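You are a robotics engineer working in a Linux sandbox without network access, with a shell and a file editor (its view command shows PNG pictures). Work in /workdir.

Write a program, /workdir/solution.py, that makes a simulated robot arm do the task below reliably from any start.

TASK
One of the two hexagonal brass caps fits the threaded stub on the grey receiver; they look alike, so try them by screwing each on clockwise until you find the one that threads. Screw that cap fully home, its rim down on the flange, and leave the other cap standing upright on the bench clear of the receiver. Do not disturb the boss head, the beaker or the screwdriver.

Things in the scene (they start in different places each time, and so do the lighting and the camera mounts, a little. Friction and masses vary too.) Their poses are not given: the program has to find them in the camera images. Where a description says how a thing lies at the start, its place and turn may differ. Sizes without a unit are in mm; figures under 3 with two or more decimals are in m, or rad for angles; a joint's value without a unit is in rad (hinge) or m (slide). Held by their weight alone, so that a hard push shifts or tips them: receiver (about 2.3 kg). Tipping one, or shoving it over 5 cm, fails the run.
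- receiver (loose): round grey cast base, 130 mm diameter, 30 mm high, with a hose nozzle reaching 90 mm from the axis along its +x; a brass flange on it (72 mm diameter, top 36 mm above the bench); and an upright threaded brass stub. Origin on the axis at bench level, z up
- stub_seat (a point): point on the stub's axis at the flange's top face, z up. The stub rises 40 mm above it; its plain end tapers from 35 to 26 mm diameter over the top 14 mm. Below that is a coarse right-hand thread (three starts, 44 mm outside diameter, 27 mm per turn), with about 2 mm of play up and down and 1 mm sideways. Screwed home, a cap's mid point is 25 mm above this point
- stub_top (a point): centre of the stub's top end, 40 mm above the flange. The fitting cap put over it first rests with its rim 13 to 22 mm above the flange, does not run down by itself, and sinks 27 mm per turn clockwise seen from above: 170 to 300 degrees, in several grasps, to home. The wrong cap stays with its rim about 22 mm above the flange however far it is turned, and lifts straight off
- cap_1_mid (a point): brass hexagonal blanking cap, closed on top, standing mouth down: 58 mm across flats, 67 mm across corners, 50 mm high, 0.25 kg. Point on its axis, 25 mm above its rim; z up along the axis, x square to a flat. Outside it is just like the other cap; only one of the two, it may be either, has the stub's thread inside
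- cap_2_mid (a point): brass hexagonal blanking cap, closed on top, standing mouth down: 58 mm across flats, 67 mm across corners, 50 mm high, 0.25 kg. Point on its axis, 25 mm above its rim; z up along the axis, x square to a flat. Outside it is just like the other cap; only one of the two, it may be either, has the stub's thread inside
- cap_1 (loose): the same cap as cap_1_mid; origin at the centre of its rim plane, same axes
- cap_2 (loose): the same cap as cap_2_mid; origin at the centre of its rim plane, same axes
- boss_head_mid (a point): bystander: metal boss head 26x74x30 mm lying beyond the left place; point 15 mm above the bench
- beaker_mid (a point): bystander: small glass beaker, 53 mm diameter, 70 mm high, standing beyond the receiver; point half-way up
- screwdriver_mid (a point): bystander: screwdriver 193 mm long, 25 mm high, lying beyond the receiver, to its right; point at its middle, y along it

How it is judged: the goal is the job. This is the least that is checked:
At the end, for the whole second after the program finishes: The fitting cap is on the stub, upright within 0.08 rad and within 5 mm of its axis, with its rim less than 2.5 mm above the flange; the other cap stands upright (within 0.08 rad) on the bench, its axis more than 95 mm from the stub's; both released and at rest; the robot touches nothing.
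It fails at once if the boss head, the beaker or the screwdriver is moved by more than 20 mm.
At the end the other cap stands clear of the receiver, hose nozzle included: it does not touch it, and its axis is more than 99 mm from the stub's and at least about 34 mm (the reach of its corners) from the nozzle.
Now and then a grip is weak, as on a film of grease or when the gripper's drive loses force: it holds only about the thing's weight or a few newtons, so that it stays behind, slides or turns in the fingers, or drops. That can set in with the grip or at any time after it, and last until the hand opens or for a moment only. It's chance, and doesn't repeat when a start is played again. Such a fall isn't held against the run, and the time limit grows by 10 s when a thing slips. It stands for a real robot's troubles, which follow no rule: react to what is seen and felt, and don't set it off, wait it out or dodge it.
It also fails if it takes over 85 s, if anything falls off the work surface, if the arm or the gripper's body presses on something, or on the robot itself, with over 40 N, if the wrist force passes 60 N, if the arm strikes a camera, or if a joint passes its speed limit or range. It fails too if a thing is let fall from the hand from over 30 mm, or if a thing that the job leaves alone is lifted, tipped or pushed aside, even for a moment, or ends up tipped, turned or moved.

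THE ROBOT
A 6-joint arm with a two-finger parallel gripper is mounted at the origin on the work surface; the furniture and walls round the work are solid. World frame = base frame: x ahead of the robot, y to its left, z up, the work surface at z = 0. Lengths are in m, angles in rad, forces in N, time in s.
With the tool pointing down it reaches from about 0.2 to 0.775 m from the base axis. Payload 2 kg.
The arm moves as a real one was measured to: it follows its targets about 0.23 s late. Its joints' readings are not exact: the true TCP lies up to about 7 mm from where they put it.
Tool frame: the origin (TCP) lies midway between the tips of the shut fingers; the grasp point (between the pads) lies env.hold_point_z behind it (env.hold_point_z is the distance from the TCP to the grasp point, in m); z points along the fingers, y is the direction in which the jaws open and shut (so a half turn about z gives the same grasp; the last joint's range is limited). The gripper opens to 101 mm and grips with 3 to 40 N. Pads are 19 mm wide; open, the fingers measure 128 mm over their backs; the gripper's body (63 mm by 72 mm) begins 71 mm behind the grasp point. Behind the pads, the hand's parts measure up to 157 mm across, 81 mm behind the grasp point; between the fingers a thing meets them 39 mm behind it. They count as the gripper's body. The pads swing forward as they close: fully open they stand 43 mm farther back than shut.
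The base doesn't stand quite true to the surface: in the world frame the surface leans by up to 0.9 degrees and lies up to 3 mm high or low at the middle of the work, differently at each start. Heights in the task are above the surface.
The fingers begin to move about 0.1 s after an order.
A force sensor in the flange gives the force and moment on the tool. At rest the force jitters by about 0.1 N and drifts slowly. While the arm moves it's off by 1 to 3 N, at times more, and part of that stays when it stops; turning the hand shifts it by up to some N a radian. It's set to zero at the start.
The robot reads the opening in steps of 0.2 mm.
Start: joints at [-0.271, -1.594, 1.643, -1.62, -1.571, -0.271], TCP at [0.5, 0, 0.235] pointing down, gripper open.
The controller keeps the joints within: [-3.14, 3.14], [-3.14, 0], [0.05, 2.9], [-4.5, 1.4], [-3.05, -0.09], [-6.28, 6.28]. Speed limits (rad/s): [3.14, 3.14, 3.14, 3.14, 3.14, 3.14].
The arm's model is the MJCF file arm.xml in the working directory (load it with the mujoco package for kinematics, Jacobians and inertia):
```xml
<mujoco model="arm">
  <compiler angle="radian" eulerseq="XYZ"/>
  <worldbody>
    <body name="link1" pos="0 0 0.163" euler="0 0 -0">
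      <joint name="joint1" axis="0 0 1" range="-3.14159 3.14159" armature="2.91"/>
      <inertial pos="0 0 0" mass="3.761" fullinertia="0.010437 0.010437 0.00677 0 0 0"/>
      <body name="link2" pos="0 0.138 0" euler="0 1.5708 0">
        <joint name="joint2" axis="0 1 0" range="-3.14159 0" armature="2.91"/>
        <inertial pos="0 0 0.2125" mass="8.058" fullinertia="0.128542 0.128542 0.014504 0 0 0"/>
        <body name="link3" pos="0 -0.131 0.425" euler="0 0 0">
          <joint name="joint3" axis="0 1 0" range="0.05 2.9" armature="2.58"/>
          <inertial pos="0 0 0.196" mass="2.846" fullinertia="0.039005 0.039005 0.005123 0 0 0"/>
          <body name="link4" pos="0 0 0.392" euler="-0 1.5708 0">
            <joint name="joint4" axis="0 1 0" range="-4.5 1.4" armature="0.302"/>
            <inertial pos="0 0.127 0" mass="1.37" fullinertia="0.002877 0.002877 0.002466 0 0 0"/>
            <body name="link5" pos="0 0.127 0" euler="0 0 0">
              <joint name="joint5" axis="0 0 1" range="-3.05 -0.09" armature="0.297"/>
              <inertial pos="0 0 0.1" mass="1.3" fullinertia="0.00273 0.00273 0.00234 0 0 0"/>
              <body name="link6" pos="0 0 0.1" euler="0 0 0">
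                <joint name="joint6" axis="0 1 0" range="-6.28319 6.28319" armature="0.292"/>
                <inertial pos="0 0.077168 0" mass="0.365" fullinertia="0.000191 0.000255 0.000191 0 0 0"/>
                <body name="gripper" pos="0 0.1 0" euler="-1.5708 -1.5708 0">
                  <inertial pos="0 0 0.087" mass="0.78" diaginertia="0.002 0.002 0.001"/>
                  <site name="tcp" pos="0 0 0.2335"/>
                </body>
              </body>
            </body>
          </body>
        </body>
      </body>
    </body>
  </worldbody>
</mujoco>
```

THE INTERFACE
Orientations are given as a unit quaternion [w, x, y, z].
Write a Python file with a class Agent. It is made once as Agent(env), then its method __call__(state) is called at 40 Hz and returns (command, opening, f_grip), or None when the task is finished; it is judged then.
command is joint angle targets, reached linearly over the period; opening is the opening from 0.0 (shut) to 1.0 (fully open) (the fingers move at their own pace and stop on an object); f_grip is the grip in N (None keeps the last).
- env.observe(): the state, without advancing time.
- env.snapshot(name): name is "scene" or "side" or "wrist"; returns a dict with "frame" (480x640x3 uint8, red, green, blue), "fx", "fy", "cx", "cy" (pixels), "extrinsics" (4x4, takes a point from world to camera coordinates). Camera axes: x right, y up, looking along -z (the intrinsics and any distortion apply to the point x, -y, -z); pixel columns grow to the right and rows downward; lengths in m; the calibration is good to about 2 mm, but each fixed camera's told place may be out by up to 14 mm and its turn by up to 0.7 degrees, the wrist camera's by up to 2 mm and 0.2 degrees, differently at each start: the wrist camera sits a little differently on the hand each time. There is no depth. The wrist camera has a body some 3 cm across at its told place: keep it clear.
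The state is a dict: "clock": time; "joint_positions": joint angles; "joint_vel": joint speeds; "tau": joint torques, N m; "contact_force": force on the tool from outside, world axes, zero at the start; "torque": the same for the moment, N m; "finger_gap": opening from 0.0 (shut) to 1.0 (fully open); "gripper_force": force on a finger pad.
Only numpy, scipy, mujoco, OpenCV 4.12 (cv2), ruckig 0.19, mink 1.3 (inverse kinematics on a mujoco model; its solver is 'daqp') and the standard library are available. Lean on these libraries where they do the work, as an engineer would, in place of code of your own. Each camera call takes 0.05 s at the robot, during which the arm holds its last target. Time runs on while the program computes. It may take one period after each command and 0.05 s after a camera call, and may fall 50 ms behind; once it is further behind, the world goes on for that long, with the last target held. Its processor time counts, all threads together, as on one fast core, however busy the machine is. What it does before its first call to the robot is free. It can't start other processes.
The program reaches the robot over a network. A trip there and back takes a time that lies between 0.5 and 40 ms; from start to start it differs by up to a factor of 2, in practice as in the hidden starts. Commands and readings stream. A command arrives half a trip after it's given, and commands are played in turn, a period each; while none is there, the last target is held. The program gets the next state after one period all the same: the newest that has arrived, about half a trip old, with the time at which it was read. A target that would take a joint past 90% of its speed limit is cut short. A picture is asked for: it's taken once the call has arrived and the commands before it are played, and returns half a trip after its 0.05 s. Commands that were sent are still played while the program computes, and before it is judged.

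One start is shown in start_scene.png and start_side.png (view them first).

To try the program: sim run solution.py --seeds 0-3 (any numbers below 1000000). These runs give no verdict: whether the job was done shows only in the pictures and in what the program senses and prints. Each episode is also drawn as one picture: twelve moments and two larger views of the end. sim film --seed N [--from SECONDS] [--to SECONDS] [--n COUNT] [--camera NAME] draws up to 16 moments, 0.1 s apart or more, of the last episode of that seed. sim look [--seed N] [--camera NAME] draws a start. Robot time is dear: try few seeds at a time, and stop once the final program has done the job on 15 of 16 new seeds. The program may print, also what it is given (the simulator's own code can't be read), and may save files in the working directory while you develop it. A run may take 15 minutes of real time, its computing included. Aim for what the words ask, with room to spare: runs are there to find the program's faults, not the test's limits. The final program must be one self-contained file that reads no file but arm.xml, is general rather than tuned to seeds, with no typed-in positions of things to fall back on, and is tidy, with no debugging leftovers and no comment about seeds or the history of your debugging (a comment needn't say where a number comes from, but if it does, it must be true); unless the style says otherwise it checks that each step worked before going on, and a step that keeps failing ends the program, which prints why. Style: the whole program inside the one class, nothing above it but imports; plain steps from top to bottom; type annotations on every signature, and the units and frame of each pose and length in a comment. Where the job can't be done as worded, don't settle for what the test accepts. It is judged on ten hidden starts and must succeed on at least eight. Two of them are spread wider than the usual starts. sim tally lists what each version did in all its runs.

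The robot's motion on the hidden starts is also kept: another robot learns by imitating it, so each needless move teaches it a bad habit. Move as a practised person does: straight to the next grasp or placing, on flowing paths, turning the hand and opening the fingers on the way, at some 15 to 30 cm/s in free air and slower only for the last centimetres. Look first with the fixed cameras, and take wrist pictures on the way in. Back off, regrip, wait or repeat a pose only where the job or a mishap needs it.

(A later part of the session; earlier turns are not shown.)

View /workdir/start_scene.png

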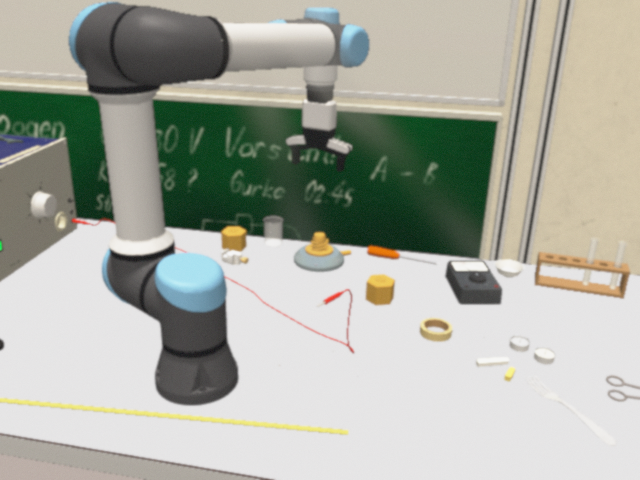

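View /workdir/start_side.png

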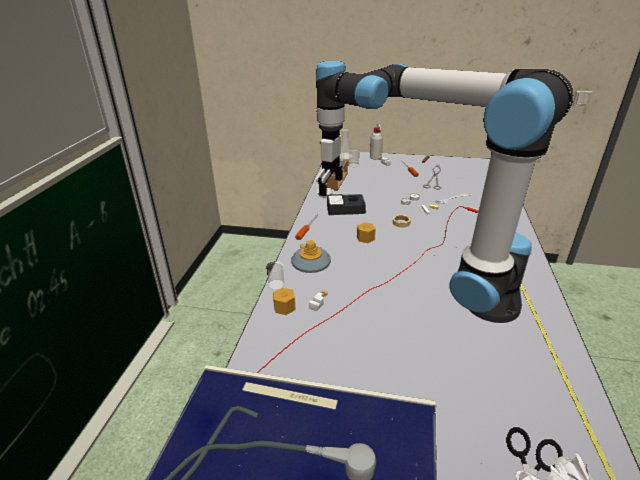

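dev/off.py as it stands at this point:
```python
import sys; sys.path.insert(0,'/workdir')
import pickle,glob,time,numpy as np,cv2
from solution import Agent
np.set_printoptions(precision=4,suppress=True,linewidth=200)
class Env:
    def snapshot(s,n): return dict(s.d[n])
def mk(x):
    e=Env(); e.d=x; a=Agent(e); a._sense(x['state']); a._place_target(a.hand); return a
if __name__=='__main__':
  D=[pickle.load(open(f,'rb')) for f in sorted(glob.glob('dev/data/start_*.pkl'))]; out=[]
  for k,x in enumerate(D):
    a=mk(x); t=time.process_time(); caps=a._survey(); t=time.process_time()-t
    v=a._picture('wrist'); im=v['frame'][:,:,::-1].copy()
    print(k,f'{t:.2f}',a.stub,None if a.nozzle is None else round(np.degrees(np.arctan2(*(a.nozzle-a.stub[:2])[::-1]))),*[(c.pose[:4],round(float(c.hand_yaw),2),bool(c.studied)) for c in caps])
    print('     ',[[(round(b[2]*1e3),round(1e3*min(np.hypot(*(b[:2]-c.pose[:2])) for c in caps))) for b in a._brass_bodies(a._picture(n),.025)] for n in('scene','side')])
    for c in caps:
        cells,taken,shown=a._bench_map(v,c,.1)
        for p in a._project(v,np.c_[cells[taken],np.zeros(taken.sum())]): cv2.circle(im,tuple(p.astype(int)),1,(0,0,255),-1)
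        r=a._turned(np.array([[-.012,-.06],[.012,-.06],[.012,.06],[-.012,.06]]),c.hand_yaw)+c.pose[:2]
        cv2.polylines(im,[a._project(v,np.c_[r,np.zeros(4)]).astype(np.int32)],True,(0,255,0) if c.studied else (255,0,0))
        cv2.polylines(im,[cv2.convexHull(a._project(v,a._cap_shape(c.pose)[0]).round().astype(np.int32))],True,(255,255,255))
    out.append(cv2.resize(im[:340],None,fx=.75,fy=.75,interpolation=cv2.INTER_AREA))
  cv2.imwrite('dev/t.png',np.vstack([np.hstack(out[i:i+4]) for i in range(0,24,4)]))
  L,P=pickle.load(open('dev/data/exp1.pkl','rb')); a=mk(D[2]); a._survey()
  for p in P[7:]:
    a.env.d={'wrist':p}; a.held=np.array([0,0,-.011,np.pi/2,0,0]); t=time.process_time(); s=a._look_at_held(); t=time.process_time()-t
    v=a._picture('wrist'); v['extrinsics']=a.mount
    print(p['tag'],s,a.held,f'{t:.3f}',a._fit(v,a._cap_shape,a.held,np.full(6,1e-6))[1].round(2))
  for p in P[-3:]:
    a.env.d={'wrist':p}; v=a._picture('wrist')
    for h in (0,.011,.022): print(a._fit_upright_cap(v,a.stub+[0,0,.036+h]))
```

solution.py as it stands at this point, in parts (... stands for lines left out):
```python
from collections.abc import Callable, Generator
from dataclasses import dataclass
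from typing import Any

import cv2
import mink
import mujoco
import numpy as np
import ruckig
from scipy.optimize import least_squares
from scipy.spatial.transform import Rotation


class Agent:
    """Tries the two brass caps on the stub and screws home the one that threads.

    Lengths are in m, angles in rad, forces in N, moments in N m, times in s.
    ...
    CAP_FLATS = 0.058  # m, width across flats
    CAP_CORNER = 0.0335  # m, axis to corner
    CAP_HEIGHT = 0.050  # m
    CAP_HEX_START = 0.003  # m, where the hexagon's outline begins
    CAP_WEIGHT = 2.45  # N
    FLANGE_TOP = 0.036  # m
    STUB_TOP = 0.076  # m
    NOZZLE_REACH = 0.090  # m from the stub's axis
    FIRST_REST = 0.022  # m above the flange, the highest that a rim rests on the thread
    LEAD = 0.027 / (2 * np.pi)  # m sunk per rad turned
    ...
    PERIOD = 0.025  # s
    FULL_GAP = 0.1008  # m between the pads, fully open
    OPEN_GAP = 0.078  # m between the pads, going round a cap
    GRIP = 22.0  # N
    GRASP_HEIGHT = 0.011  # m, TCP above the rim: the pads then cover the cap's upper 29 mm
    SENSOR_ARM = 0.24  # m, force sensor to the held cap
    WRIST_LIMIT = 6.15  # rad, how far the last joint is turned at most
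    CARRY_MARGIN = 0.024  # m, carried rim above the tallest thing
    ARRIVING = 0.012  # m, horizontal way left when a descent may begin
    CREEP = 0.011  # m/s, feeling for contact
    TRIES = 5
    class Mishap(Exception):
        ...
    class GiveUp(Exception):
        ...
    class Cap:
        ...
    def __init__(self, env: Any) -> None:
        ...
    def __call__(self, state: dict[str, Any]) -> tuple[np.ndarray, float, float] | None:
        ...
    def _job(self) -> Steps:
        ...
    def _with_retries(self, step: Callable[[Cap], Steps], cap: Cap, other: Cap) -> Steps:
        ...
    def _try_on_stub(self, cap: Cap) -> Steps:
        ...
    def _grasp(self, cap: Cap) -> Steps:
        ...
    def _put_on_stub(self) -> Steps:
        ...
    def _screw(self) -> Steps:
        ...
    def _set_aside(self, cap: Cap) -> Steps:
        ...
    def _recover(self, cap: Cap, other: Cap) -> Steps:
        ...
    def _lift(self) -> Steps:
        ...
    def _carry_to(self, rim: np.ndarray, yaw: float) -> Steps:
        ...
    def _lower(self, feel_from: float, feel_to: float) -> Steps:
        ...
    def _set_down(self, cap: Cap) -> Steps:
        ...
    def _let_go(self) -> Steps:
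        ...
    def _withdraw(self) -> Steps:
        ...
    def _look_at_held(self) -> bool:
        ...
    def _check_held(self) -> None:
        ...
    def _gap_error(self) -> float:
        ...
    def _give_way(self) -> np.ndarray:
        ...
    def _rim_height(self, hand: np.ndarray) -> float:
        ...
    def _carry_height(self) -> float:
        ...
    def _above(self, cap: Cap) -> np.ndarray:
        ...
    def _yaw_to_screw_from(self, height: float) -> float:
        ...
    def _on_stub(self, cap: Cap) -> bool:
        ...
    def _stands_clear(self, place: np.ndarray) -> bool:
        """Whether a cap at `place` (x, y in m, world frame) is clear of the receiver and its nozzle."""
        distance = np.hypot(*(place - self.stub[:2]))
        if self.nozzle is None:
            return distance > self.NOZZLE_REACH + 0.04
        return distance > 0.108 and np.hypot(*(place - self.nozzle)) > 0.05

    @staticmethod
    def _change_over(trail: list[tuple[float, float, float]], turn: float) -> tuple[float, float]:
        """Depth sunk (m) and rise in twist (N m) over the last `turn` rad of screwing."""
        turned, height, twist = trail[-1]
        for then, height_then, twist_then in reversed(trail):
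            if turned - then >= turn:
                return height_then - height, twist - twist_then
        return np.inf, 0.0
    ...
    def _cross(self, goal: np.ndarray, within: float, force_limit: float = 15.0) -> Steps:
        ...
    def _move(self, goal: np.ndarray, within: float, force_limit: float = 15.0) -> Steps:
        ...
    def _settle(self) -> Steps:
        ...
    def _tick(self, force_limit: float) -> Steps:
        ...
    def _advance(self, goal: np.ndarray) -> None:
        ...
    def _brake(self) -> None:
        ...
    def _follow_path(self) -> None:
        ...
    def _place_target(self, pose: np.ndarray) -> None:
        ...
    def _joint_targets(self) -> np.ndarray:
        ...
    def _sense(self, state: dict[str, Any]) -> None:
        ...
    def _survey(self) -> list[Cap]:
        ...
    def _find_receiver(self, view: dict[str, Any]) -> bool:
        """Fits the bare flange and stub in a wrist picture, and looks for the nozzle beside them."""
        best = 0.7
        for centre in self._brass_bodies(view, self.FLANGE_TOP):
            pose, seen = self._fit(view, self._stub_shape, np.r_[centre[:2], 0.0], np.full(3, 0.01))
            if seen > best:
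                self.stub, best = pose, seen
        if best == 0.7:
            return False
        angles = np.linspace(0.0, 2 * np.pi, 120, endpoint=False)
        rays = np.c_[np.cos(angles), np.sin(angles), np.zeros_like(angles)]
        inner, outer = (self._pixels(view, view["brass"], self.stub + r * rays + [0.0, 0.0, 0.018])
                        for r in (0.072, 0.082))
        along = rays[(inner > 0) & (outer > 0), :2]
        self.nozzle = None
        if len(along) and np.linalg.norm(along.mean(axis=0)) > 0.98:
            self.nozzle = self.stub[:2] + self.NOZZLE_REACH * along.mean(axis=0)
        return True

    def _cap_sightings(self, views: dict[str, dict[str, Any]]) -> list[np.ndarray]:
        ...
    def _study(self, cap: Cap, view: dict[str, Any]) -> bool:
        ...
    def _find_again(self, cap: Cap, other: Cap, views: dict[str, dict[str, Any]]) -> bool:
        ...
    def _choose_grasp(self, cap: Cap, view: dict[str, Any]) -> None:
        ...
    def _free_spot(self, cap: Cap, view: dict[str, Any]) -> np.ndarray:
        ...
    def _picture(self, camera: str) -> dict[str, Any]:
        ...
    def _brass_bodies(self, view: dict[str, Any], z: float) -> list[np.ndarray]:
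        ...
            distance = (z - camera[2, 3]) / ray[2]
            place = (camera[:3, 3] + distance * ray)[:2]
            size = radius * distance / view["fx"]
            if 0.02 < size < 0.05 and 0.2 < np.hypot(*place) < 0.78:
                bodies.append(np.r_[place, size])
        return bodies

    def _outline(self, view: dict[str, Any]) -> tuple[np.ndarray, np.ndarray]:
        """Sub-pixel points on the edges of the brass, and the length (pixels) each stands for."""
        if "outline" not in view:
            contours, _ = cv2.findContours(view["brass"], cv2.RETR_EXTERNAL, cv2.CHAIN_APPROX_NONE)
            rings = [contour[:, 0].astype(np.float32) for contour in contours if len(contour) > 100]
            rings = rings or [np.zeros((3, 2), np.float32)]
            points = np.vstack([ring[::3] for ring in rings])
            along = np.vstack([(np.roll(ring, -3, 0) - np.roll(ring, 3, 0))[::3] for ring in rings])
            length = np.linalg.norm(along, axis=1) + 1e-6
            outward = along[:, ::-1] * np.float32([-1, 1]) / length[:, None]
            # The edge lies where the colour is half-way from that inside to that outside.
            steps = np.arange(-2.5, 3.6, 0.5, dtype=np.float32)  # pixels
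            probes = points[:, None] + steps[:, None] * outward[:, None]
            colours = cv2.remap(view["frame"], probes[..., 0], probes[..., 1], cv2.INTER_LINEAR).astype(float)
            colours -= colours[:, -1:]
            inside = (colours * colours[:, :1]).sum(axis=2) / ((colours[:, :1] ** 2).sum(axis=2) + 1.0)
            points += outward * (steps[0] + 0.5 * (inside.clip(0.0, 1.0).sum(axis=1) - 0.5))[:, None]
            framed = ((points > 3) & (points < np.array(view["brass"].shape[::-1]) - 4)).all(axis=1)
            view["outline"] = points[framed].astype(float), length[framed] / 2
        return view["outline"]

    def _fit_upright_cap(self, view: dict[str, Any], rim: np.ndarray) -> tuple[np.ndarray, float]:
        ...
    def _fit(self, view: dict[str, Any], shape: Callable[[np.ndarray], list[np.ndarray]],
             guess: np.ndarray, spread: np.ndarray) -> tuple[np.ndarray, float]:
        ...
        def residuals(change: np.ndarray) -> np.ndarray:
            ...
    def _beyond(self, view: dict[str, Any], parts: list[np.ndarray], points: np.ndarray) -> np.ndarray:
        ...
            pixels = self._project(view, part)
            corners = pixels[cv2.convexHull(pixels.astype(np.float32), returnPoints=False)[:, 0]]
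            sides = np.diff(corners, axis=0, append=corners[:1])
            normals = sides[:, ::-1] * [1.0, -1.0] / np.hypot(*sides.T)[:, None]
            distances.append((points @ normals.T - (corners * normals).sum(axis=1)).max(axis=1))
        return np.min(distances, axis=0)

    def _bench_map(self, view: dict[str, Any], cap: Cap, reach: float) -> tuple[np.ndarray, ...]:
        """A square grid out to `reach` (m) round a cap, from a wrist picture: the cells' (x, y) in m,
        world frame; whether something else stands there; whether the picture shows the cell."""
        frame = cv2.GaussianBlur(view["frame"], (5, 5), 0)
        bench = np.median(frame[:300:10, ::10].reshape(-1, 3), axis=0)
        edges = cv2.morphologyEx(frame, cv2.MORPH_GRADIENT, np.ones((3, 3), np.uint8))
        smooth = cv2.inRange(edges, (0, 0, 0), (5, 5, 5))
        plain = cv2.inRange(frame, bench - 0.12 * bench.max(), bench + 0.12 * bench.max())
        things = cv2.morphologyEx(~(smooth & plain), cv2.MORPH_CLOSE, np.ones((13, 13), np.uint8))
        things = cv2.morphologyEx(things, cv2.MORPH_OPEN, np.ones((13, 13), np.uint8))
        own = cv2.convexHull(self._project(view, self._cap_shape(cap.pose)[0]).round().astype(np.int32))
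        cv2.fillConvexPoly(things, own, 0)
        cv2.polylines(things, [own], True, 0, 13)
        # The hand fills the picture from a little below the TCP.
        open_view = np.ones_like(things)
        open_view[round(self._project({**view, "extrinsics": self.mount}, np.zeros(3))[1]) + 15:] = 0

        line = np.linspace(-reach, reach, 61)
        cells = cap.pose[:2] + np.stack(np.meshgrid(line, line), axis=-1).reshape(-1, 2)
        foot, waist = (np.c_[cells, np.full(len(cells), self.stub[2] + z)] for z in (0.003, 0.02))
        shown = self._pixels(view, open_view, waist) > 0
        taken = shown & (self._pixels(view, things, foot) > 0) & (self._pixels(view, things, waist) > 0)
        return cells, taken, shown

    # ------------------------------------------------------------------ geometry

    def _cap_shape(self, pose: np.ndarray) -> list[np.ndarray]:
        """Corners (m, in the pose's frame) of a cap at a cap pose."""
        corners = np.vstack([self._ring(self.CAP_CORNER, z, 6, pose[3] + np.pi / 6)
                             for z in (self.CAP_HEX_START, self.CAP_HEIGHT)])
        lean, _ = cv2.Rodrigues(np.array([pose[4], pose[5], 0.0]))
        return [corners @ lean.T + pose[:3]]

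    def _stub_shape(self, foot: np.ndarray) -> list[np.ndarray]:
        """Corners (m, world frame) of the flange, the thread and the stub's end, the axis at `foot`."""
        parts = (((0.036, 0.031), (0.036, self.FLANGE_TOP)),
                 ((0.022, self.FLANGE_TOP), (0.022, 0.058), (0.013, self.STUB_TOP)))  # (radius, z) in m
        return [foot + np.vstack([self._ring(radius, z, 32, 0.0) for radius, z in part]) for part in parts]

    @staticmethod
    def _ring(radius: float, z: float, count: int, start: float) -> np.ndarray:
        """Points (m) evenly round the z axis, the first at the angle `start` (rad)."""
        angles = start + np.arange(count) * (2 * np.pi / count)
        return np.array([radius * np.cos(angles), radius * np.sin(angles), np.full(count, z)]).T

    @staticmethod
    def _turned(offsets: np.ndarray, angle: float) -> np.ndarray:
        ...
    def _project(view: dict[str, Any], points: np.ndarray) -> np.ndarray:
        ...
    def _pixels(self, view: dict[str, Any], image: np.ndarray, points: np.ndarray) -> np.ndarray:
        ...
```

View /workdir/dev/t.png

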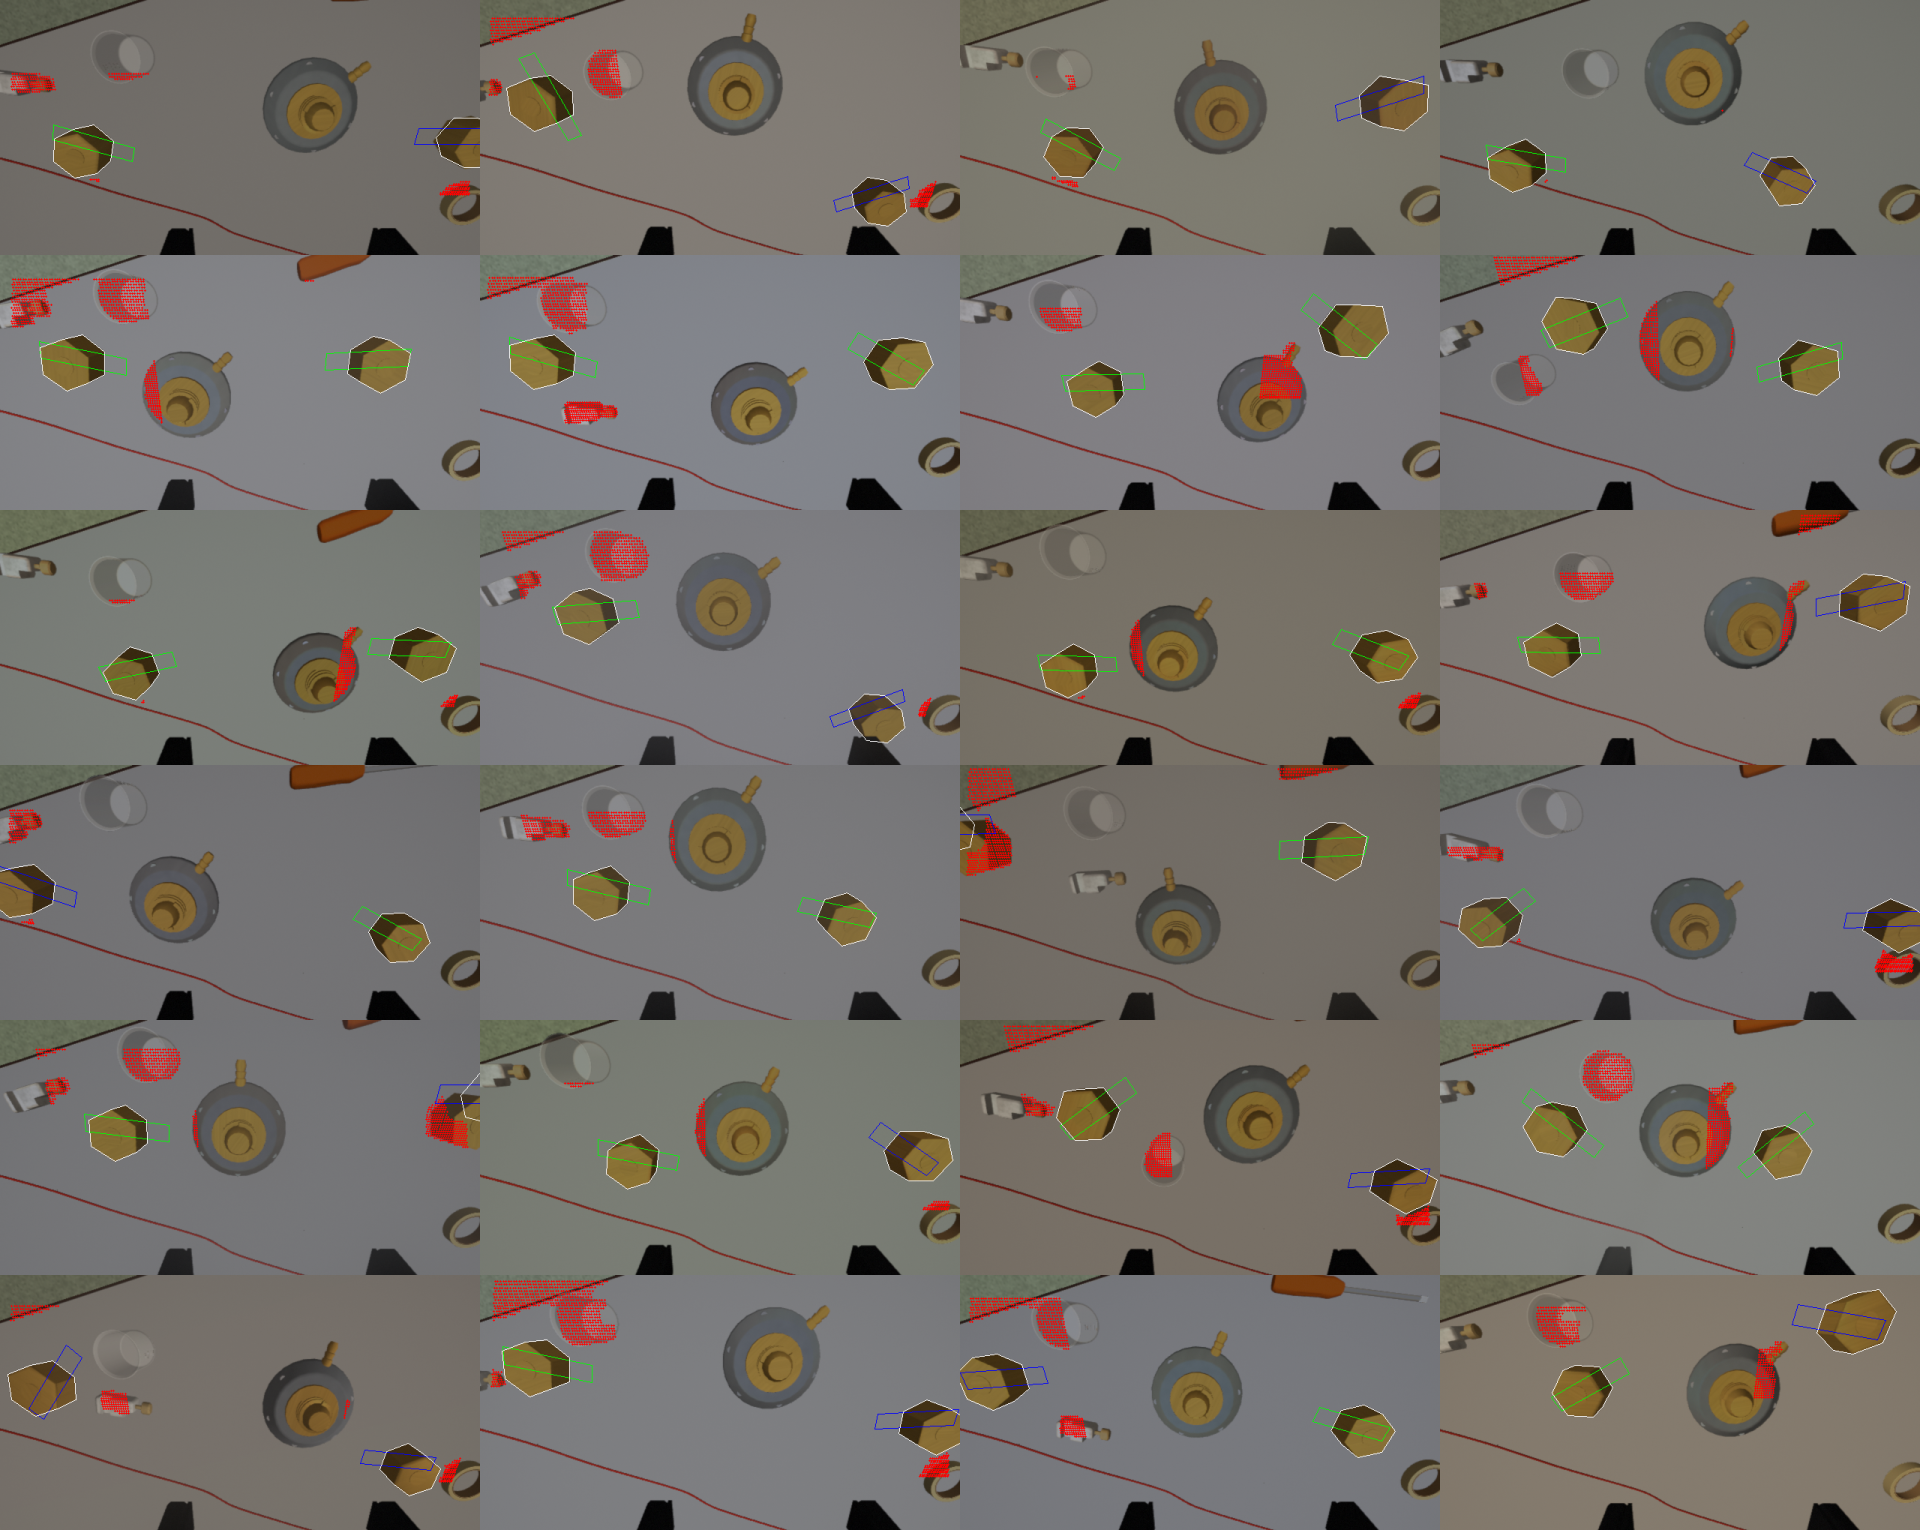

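```bash
cd /workdir; cat > dev/ed1.py <<'E'
s=open('solution.py').read()
a=s.index('    def _outline('); b=s.index('    def _bench_map(')
s=s[:a]+'''    def _edges(self, view: dict[str, Any]) -> list[KDTree]:
        """Edges of all the brass, and of its bright upward faces, in a picture."""
        if "edges" not in view:
            red = view["frame"][..., 0]
            bright = np.percentile(np.r_[red[::4, ::4][view["brass"][::4, ::4] > 0], 255], 75)
            tops = view["brass"] & cv2.inRange(cv2.blur(red, (3, 3)), 0.85 * bright, 255)
            view["edges"] = [KDTree(self._outline(view["frame"], mask)) for mask in (view["brass"], tops)]
        return view["edges"]

    def _outline(self, frame: np.ndarray, mask: np.ndarray) -> np.ndarray:
        """Rows of a sub-pixel point on a mask's edge and its weighted outward normal, in pixels."""
        contours, _ = cv2.findContours(mask, cv2.RETR_EXTERNAL, cv2.CHAIN_APPROX_NONE)
        rings = [contour[:, 0].astype(np.float32) for contour in contours if len(contour) > 100]
        rings = rings or [np.zeros((3, 2), np.float32)]
        points = np.vstack([ring[::2] for ring in rings])
        along = np.vstack([(np.roll(ring, -4, 0) - np.roll(ring, 4, 0))[::2] for ring in rings])
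        outward = along[:, ::-1] * np.float32([-1, 1]) / (np.hypot(*along.T)[:, None] + 1e-6)

        # The edge lies where the colour is half-way from that inside to that outside. Where the two
        # differ in hue, only that counts, so that a sliver of shaded brass is still taken as brass.
        steps = np.arange(-3.0, 3.1, 0.5, dtype=np.float32)  # pixels
        probes = points[:, None] + steps[:, None] * outward[:, None]
        colours = cv2.remap(frame, probes[..., 0], probes[..., 1], cv2.INTER_LINEAR).astype(float)
        inner, outer = colours[:, :1], colours[:, -1:]
        hue = outer - inner * (outer * inner).sum(2, keepdims=True) / ((inner**2).sum(2, keepdims=True) + 1.0)
        contrast = np.where(np.linalg.norm(hue, axis=2, keepdims=True) > 25.0, hue, outer - inner)
        levels = ((colours - outer) * contrast).sum(axis=2)
        inside = np.clip(levels / np.minimum(levels[:, :1], -1.0), 0.0, 1.0)
        points = points + outward * (steps[0] + 0.5 * (inside.sum(axis=1) - 0.5))[:, None]
        framed = ((points > 3) & (points < np.array(mask.shape[::-1]) - 4)).all(axis=1)
        return np.vstack([np.c_[points, self.NORMAL_WEIGHT * outward][framed], np.full(4, -1e3)])

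    def _fit_upright_cap(self, view: dict[str, Any], rim: np.ndarray) -> tuple[np.ndarray, float]:
        """Fits a cap standing near `rim` (m, world frame), at any yaw; returns as `_fit` does."""
        spread = np.array([0.01, 0.01, 0.006, 0.2, 0.0, 0.0])  # m, rad
        fits = [self._fit(view, self._cap_shape, np.r_[rim, yaw, 0.0, 0.0], spread) for yaw in (0.0, np.pi / 6)]
        return max(fits, key=itemgetter(1))

    def _fit(self, view: dict[str, Any], shape: Callable[[np.ndarray], list[np.ndarray]],
             guess: np.ndarray, spread: np.ndarray) -> tuple[np.ndarray, float]:
        """Fits a shape's outlines to a picture's edges. `spread` is how far each entry of the guessed
        pose may be off (m or rad). Returns the pose and the share of the outlines that is seen."""
        axes = np.diag(spread)[spread > 0]
        change = np.zeros(len(axes))  # in spreads
        for reach in (25.0, 16.0, 10.0, 7.0, 5.0, 5.0):  # pixels
            pose = guess + change @ axes
            corners = self._project(view, np.vstack(shape(pose)))
            blend, normals, misfit = self._match(view, shape(pose), reach)
            slopes = np.array([((blend @ (self._project(view, np.vstack(shape(pose + 0.01 * axis))) - corners))
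                                * normals).sum(axis=1) / 0.01 for axis in axes]).T
            step = np.zeros(len(axes))
            for _ in range(4):  # Cauchy weights, so that stray edges count for little
                weighted = slopes.T / (1.0 + ((misfit - slopes @ step) / (0.12 * reach)) ** 2)
                weighted *= np.isfinite(misfit)
                step = np.linalg.solve(weighted @ slopes + np.eye(len(axes)), weighted @ misfit - change)
            change += step
        return guess + change @ axes, float(np.mean(abs(misfit - slopes @ step) < 1.0))

    def _match(self, view: dict[str, Any], parts: list[np.ndarray], reach: float) -> tuple[np.ndarray, ...]:
        """Samples the outlines of convex parts and seeks a like edge within `reach` (pixels) of each.
        Returns the samples as blends of the parts' corners, their normals, and how far out (pixels)
        the edge lies, which is very far where there is none."""
        corners = self._project(view, np.vstack(parts))
        picks = np.split(np.eye(len(corners)), np.cumsum([len(part) for part in parts])[:-1])
        matches = []
        for pick, edges in zip(picks, self._edges(view)):
            starts = pick[cv2.convexHull((pick @ corners).astype(np.float32), returnPoints=False)[:, 0]]
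            sides = np.roll(starts, -1, axis=0) - starts
            lengths = np.hypot(*(sides @ corners).T)
            marks = np.r_[0.0, np.cumsum(lengths)]
            share, side = np.modf(np.interp(np.linspace(0.005, 0.995, 100) * marks[-1], marks, range(len(marks))))
            side = side.astype(int)
            blend = starts[side] + share[:, None] * sides[side]
            normals = ((sides @ corners)[:, ::-1] * [1.0, -1.0] / lengths[:, None])[side]
            distance, nearest = edges.query(np.c_[blend @ corners, self.NORMAL_WEIGHT * normals])
            misfit = ((edges.data[nearest, :2] - blend @ corners) * normals).sum(axis=1)
            matches.append((blend, normals, np.where(distance < reach, misfit, 1e6)))
        return tuple(np.concatenate(column) for column in zip(*matches))

'''+s[b:]
s=s.replace("                weighted *= np.isfinite(misfit)\n","")
s=s.replace("from scipy.optimize import least_squares\n","from scipy.spatial import KDTree\n").replace("from typing import Any","from operator import itemgetter\nfrom typing import Any")
s=s.replace("    TRIES = 5\n","    TRIES = 5\n    NORMAL_WEIGHT = 20.0  # pixels that a rad between two edges' normals counts for\n")
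a=s.index('    def _cap_shape('); b=s.index('    @staticmethod\n    def _ring')
s=s[:a]+'''    def _cap_shape(self, pose: np.ndarray) -> list[np.ndarray]:
        """Corners (m, in the pose's frame) of the whole cap, and of its top face, at a cap pose."""
        corners = np.vstack([self._ring(self.CAP_CORNER, z, 6, pose[3] + np.pi / 6)
                             for z in (self.CAP_HEX_START, self.CAP_HEIGHT)])
        lean, _ = cv2.Rodrigues(np.array([pose[4], pose[5], 0.0]))
        corners = corners @ lean.T + pose[:3]
        return [corners, corners[6:]]

    def _flange_shape(self, foot: np.ndarray) -> list[np.ndarray]:
        """Points (m, world frame) round the flange of a receiver whose axis meets the bench at `foot`."""
        return [foot + np.vstack([self._ring(0.036, z, 32, 0.0) for z in (0.030, self.FLANGE_TOP)])]

'''+s[b:]
s=s.replace("_stub_shape","_flange_shape")
open('solution.py','w').write(s)
E
python dev/ed1.py; sed -i 's/\[1\].round(2))/[1])/' dev/off.py; python dev/off.py | grep -v '^      '
```

```text
0 0.07 [ 0.5227 -0.0754  0.0027] -50 (array([ 0.4779, -0.3053,  0.0027,  0.    ]), 0.0, False) (array([0.466 , 0.2458, 0.0021, 0.222 ]), -0.3, True)
1 0.07 [ 0.5475  0.0022 -0.0011] -12 (array([ 0.5326,  0.2626, -0.0039,  0.332 ]), -1.24, True) (array([ 0.3766, -0.2314, -0.0078,  0.8996]), 0.38, False)
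2 0.07 [ 0.5202 -0.0061  0.0015] 13 (array([ 0.4635,  0.2039, -0.0012, -0.0279]), -0.55, True) (array([ 0.5328, -0.2343,  0.0006, -0.1819]), 0.34, False)
3 0.07 [0.5635 0.0051 0.0006] -45 (array([ 0.4161, -0.1403, -0.0034,  0.093 ]), -0.43, False) (array([ 0.4412,  0.263 , -0.0029,  0.3401]), -0.18, True)
4 0.07 [0.4726 0.1017 0.0006] -45 (array([ 0.5268,  0.2462, -0.0018,  0.3174]), -0.21, True) (array([ 0.525 , -0.1612,  0.002 ,  0.571 ]), 0.05, True)
5 0.07 [ 0.4574 -0.0291 -0.0024] -51 (array([ 0.5248, -0.2182, -0.0044,  0.0704]), -0.45, True) (array([ 0.5281,  0.2599, -0.0013,  0.2303]), -0.29, True)
6 0.06 [ 0.4666 -0.0688  0.0048] -24 (array([ 0.5678, -0.17  ,  0.0033, -0.0433]), -0.57, True) (array([0.4921, 0.1652, 0.0029, 0.5356]), 0.01, True)
7 0.06 [0.5477 0.0126 0.0026] -36 (array([ 0.5736,  0.1533,  0.0025, -0.1804]), 0.34, True) (array([ 0.5204, -0.1506,  0.0004, -0.2404]), 0.28, True)
8 0.07 [ 0.4361 -0.0935  0.0023] -36 (array([ 0.4758, -0.2335,  0.0017,  0.4814]), -0.04, True) (array([ 0.4453,  0.1818, -0.0027, -0.3097]), 0.21, True)
9 0.07 [0.5407 0.0182 0.0005] -51 (array([ 0.5286,  0.2002, -0.0029,  0.5976]), 0.07, True) (array([ 0.3701, -0.2247,  0.0014,  0.9543]), 0.43, False)
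10 0.07 [0.4749 0.0613 0.0022] -33 (array([0.4506, 0.2118, 0.0002, 0.501 ]), -0.02, True) (array([ 0.4718, -0.2392, -0.0009,  0.1763]), -0.35, True)
11 0.07 [ 0.5107 -0.0774 -0.0018] -48 (array([ 0.5466, -0.2304, -0.0007, -0.3179]), 0.21, False) (array([ 0.4796,  0.205 , -0.0086,  0.5048]), -0.02, True)
12 0.07 [ 0.479  0.12  -0.001] -39 (array([ 0.5021,  0.3263, -0.0014,  0.172 ]), -0.35, False) (array([ 0.4326, -0.2118,  0.0025,  0.0467]), -0.48, True)
13 0.07 [0.5627 0.0263 0.0016] -33 (array([ 0.4996,  0.186 , -0.0003,  0.2821]), -0.24, True) (array([ 0.4608, -0.1582,  0.0007,  0.3143]), -0.21, True)
14 0.07 [ 0.4394  0.0566 -0.0021] 6 (array([ 0.5546, -0.1491,  0.0006, -0.4658]), 0.06, True) (array([ 0.5853,  0.3612, -0.0021,  0.    ]), 0.0, False)
15 0.07 [ 0.4491  0.0017 -0.0021] -48 (array([ 0.4556,  0.2967, -0.0009,  0.0619]), 0.59, True) (array([ 0.4483, -0.2966, -0.0054,  0.5486]), 0.03, False)
16 0.06 [0.5182 0.0242 0.004 ] -2 (array([0.5203, 0.1852, 0.0011, 0.3984]), -0.13, True) (array([ 0.5658, -0.3102,  0.004 ,  0.    ]), 0.0, False)
17 0.07 [ 0.5179 -0.0086  0.0026] -27 (array([0.4799, 0.1446, 0.0018, 0.3142]), -0.21, True) (array([ 0.4878, -0.2544,  0.0003,  0.0016]), -0.52, False)
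18 0.07 [ 0.537  -0.0475  0.0044] -45 (array([0.5452, 0.1676, 0.0017, 0.042 ]), -1.53, True) (array([ 0.4423, -0.2744,  0.0019, -0.4582]), 0.07, False)
19 0.07 [0.5143 0.0151 0.0003] -44 (array([ 0.4928, -0.1193, -0.0017,  0.2362]), 0.76, True) (array([ 0.5251,  0.1888, -0.0011,  0.8426]), -0.73, True)
20 0.07 [ 0.4893 -0.0759  0.0019] -15 (array([ 0.3943, -0.2389,  0.0011,  0.4172]), 0.94, False) (array([ 0.5185,  0.2916, -0.004 ,  0.3196]), 0.84, False)
21 0.07 [ 0.5526 -0.0458  0.004 ] -45 (array([ 0.4652, -0.2786,  0.0058, -0.469 ]), 0.05, False) (array([ 0.5459,  0.2639, -0.003 ,  0.3093]), -0.21, True)
22 0.07 [ 0.5054  0.0273 -0.0013] -24 (array([ 0.4577, -0.2117, -0.0001,  0.2549]), -0.27, True) (array([ 0.5274,  0.3029, -0.0059, -0.4522]), 0.07, False)
23 0.07 [ 0.5094 -0.0517  0.0061] -42 (array([ 0.5992, -0.1882,  0.0068,  0.3672]), -0.16, False) (array([ 0.5163,  0.1535,  0.0011, -0.0467]), 0.48, True)
down False [ 0.0011  0.0004 -0.0099  1.5647  0.      0.0135] 0.009 1.0
grip False [ 0.0011  0.0012 -0.0099  1.5695  0.      0.0131] 0.009 0.855
lift False [ 0.0011  0.0012 -0.0098  1.5701  0.      0.0135] 0.010 0.81
carry False [ 0.0011  0.0012 -0.0098  1.5683  0.      0.013 ] 0.009 0.85
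carry False [ 0.0011  0.0012 -0.0098  1.5689  0.      0.0133] 0.009 0.855
carry False [ 0.0011  0.0012 -0.0098  1.5688  0.      0.0128] 0.010 0.865
carry False [ 0.0013  0.0013 -0.0097  1.5693  0.      0.0112] 0.010 0.735
spin False [ 0.0013  0.0013 -0.0097  1.5692  0.      0.01  ] 0.009 0.74
back False [ 0.0014  0.0014 -0.0097  1.5688  0.      0.0102] 0.010 0.705
back False [ 0.0014  0.0013 -0.0096  1.5675  0.      0.0102] 0.009 0.735
back False [ 0.0013  0.0013 -0.0097  1.569   0.      0.0111] 0.010 0.74
lower False [ 0.0014  0.0013 -0.0096  1.5695  0.      0.0103] 0.010 0.7
hold False [ 0.0014  0.0013 -0.0096  1.5688  0.      0.0107] 0.009 0.69
stop False [ 0.0014  0.0013 -0.0096  1.57    0.      0.0086] 0.009 0.68
open False [ 0.0012  0.0013 -0.0098  1.5704  0.      0.0101] 0.010 0.76
open True [ 0.      0.     -0.011   1.5708  0.      0.    ] 0.009 0.03
(array([0.5138, 0.0042, 0.0371, 0.0989, 0.    , 0.    ]), 0.68)
(array([ 0.515 , -0.0102,  0.0369,  0.0771,  0.    ,  0.    ]), 0.16)
(array([0.5167, 0.0042, 0.0519, 0.5428, 0.    , 0.    ]), 0.095)
(array([0.5137, 0.0041, 0.0369, 0.0994, 0.    , 0.    ]), 0.755)
(array([0.5137, 0.0041, 0.0369, 0.0994, 0.    , 0.    ]), 0.755)
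(array([0.5172, 0.0058, 0.0474, 0.1027, 0.    , 0.    ]), 0.205)
(array([0.5134, 0.0037, 0.0371, 0.1041, 0.    , 0.    ]), 0.745)
(array([0.5134, 0.0037, 0.0372, 0.1043, 0.    , 0.    ]), 0.745)
(array([0.5134, 0.0038, 0.0372, 0.1044, 0.    , 0.    ]), 0.745)
```

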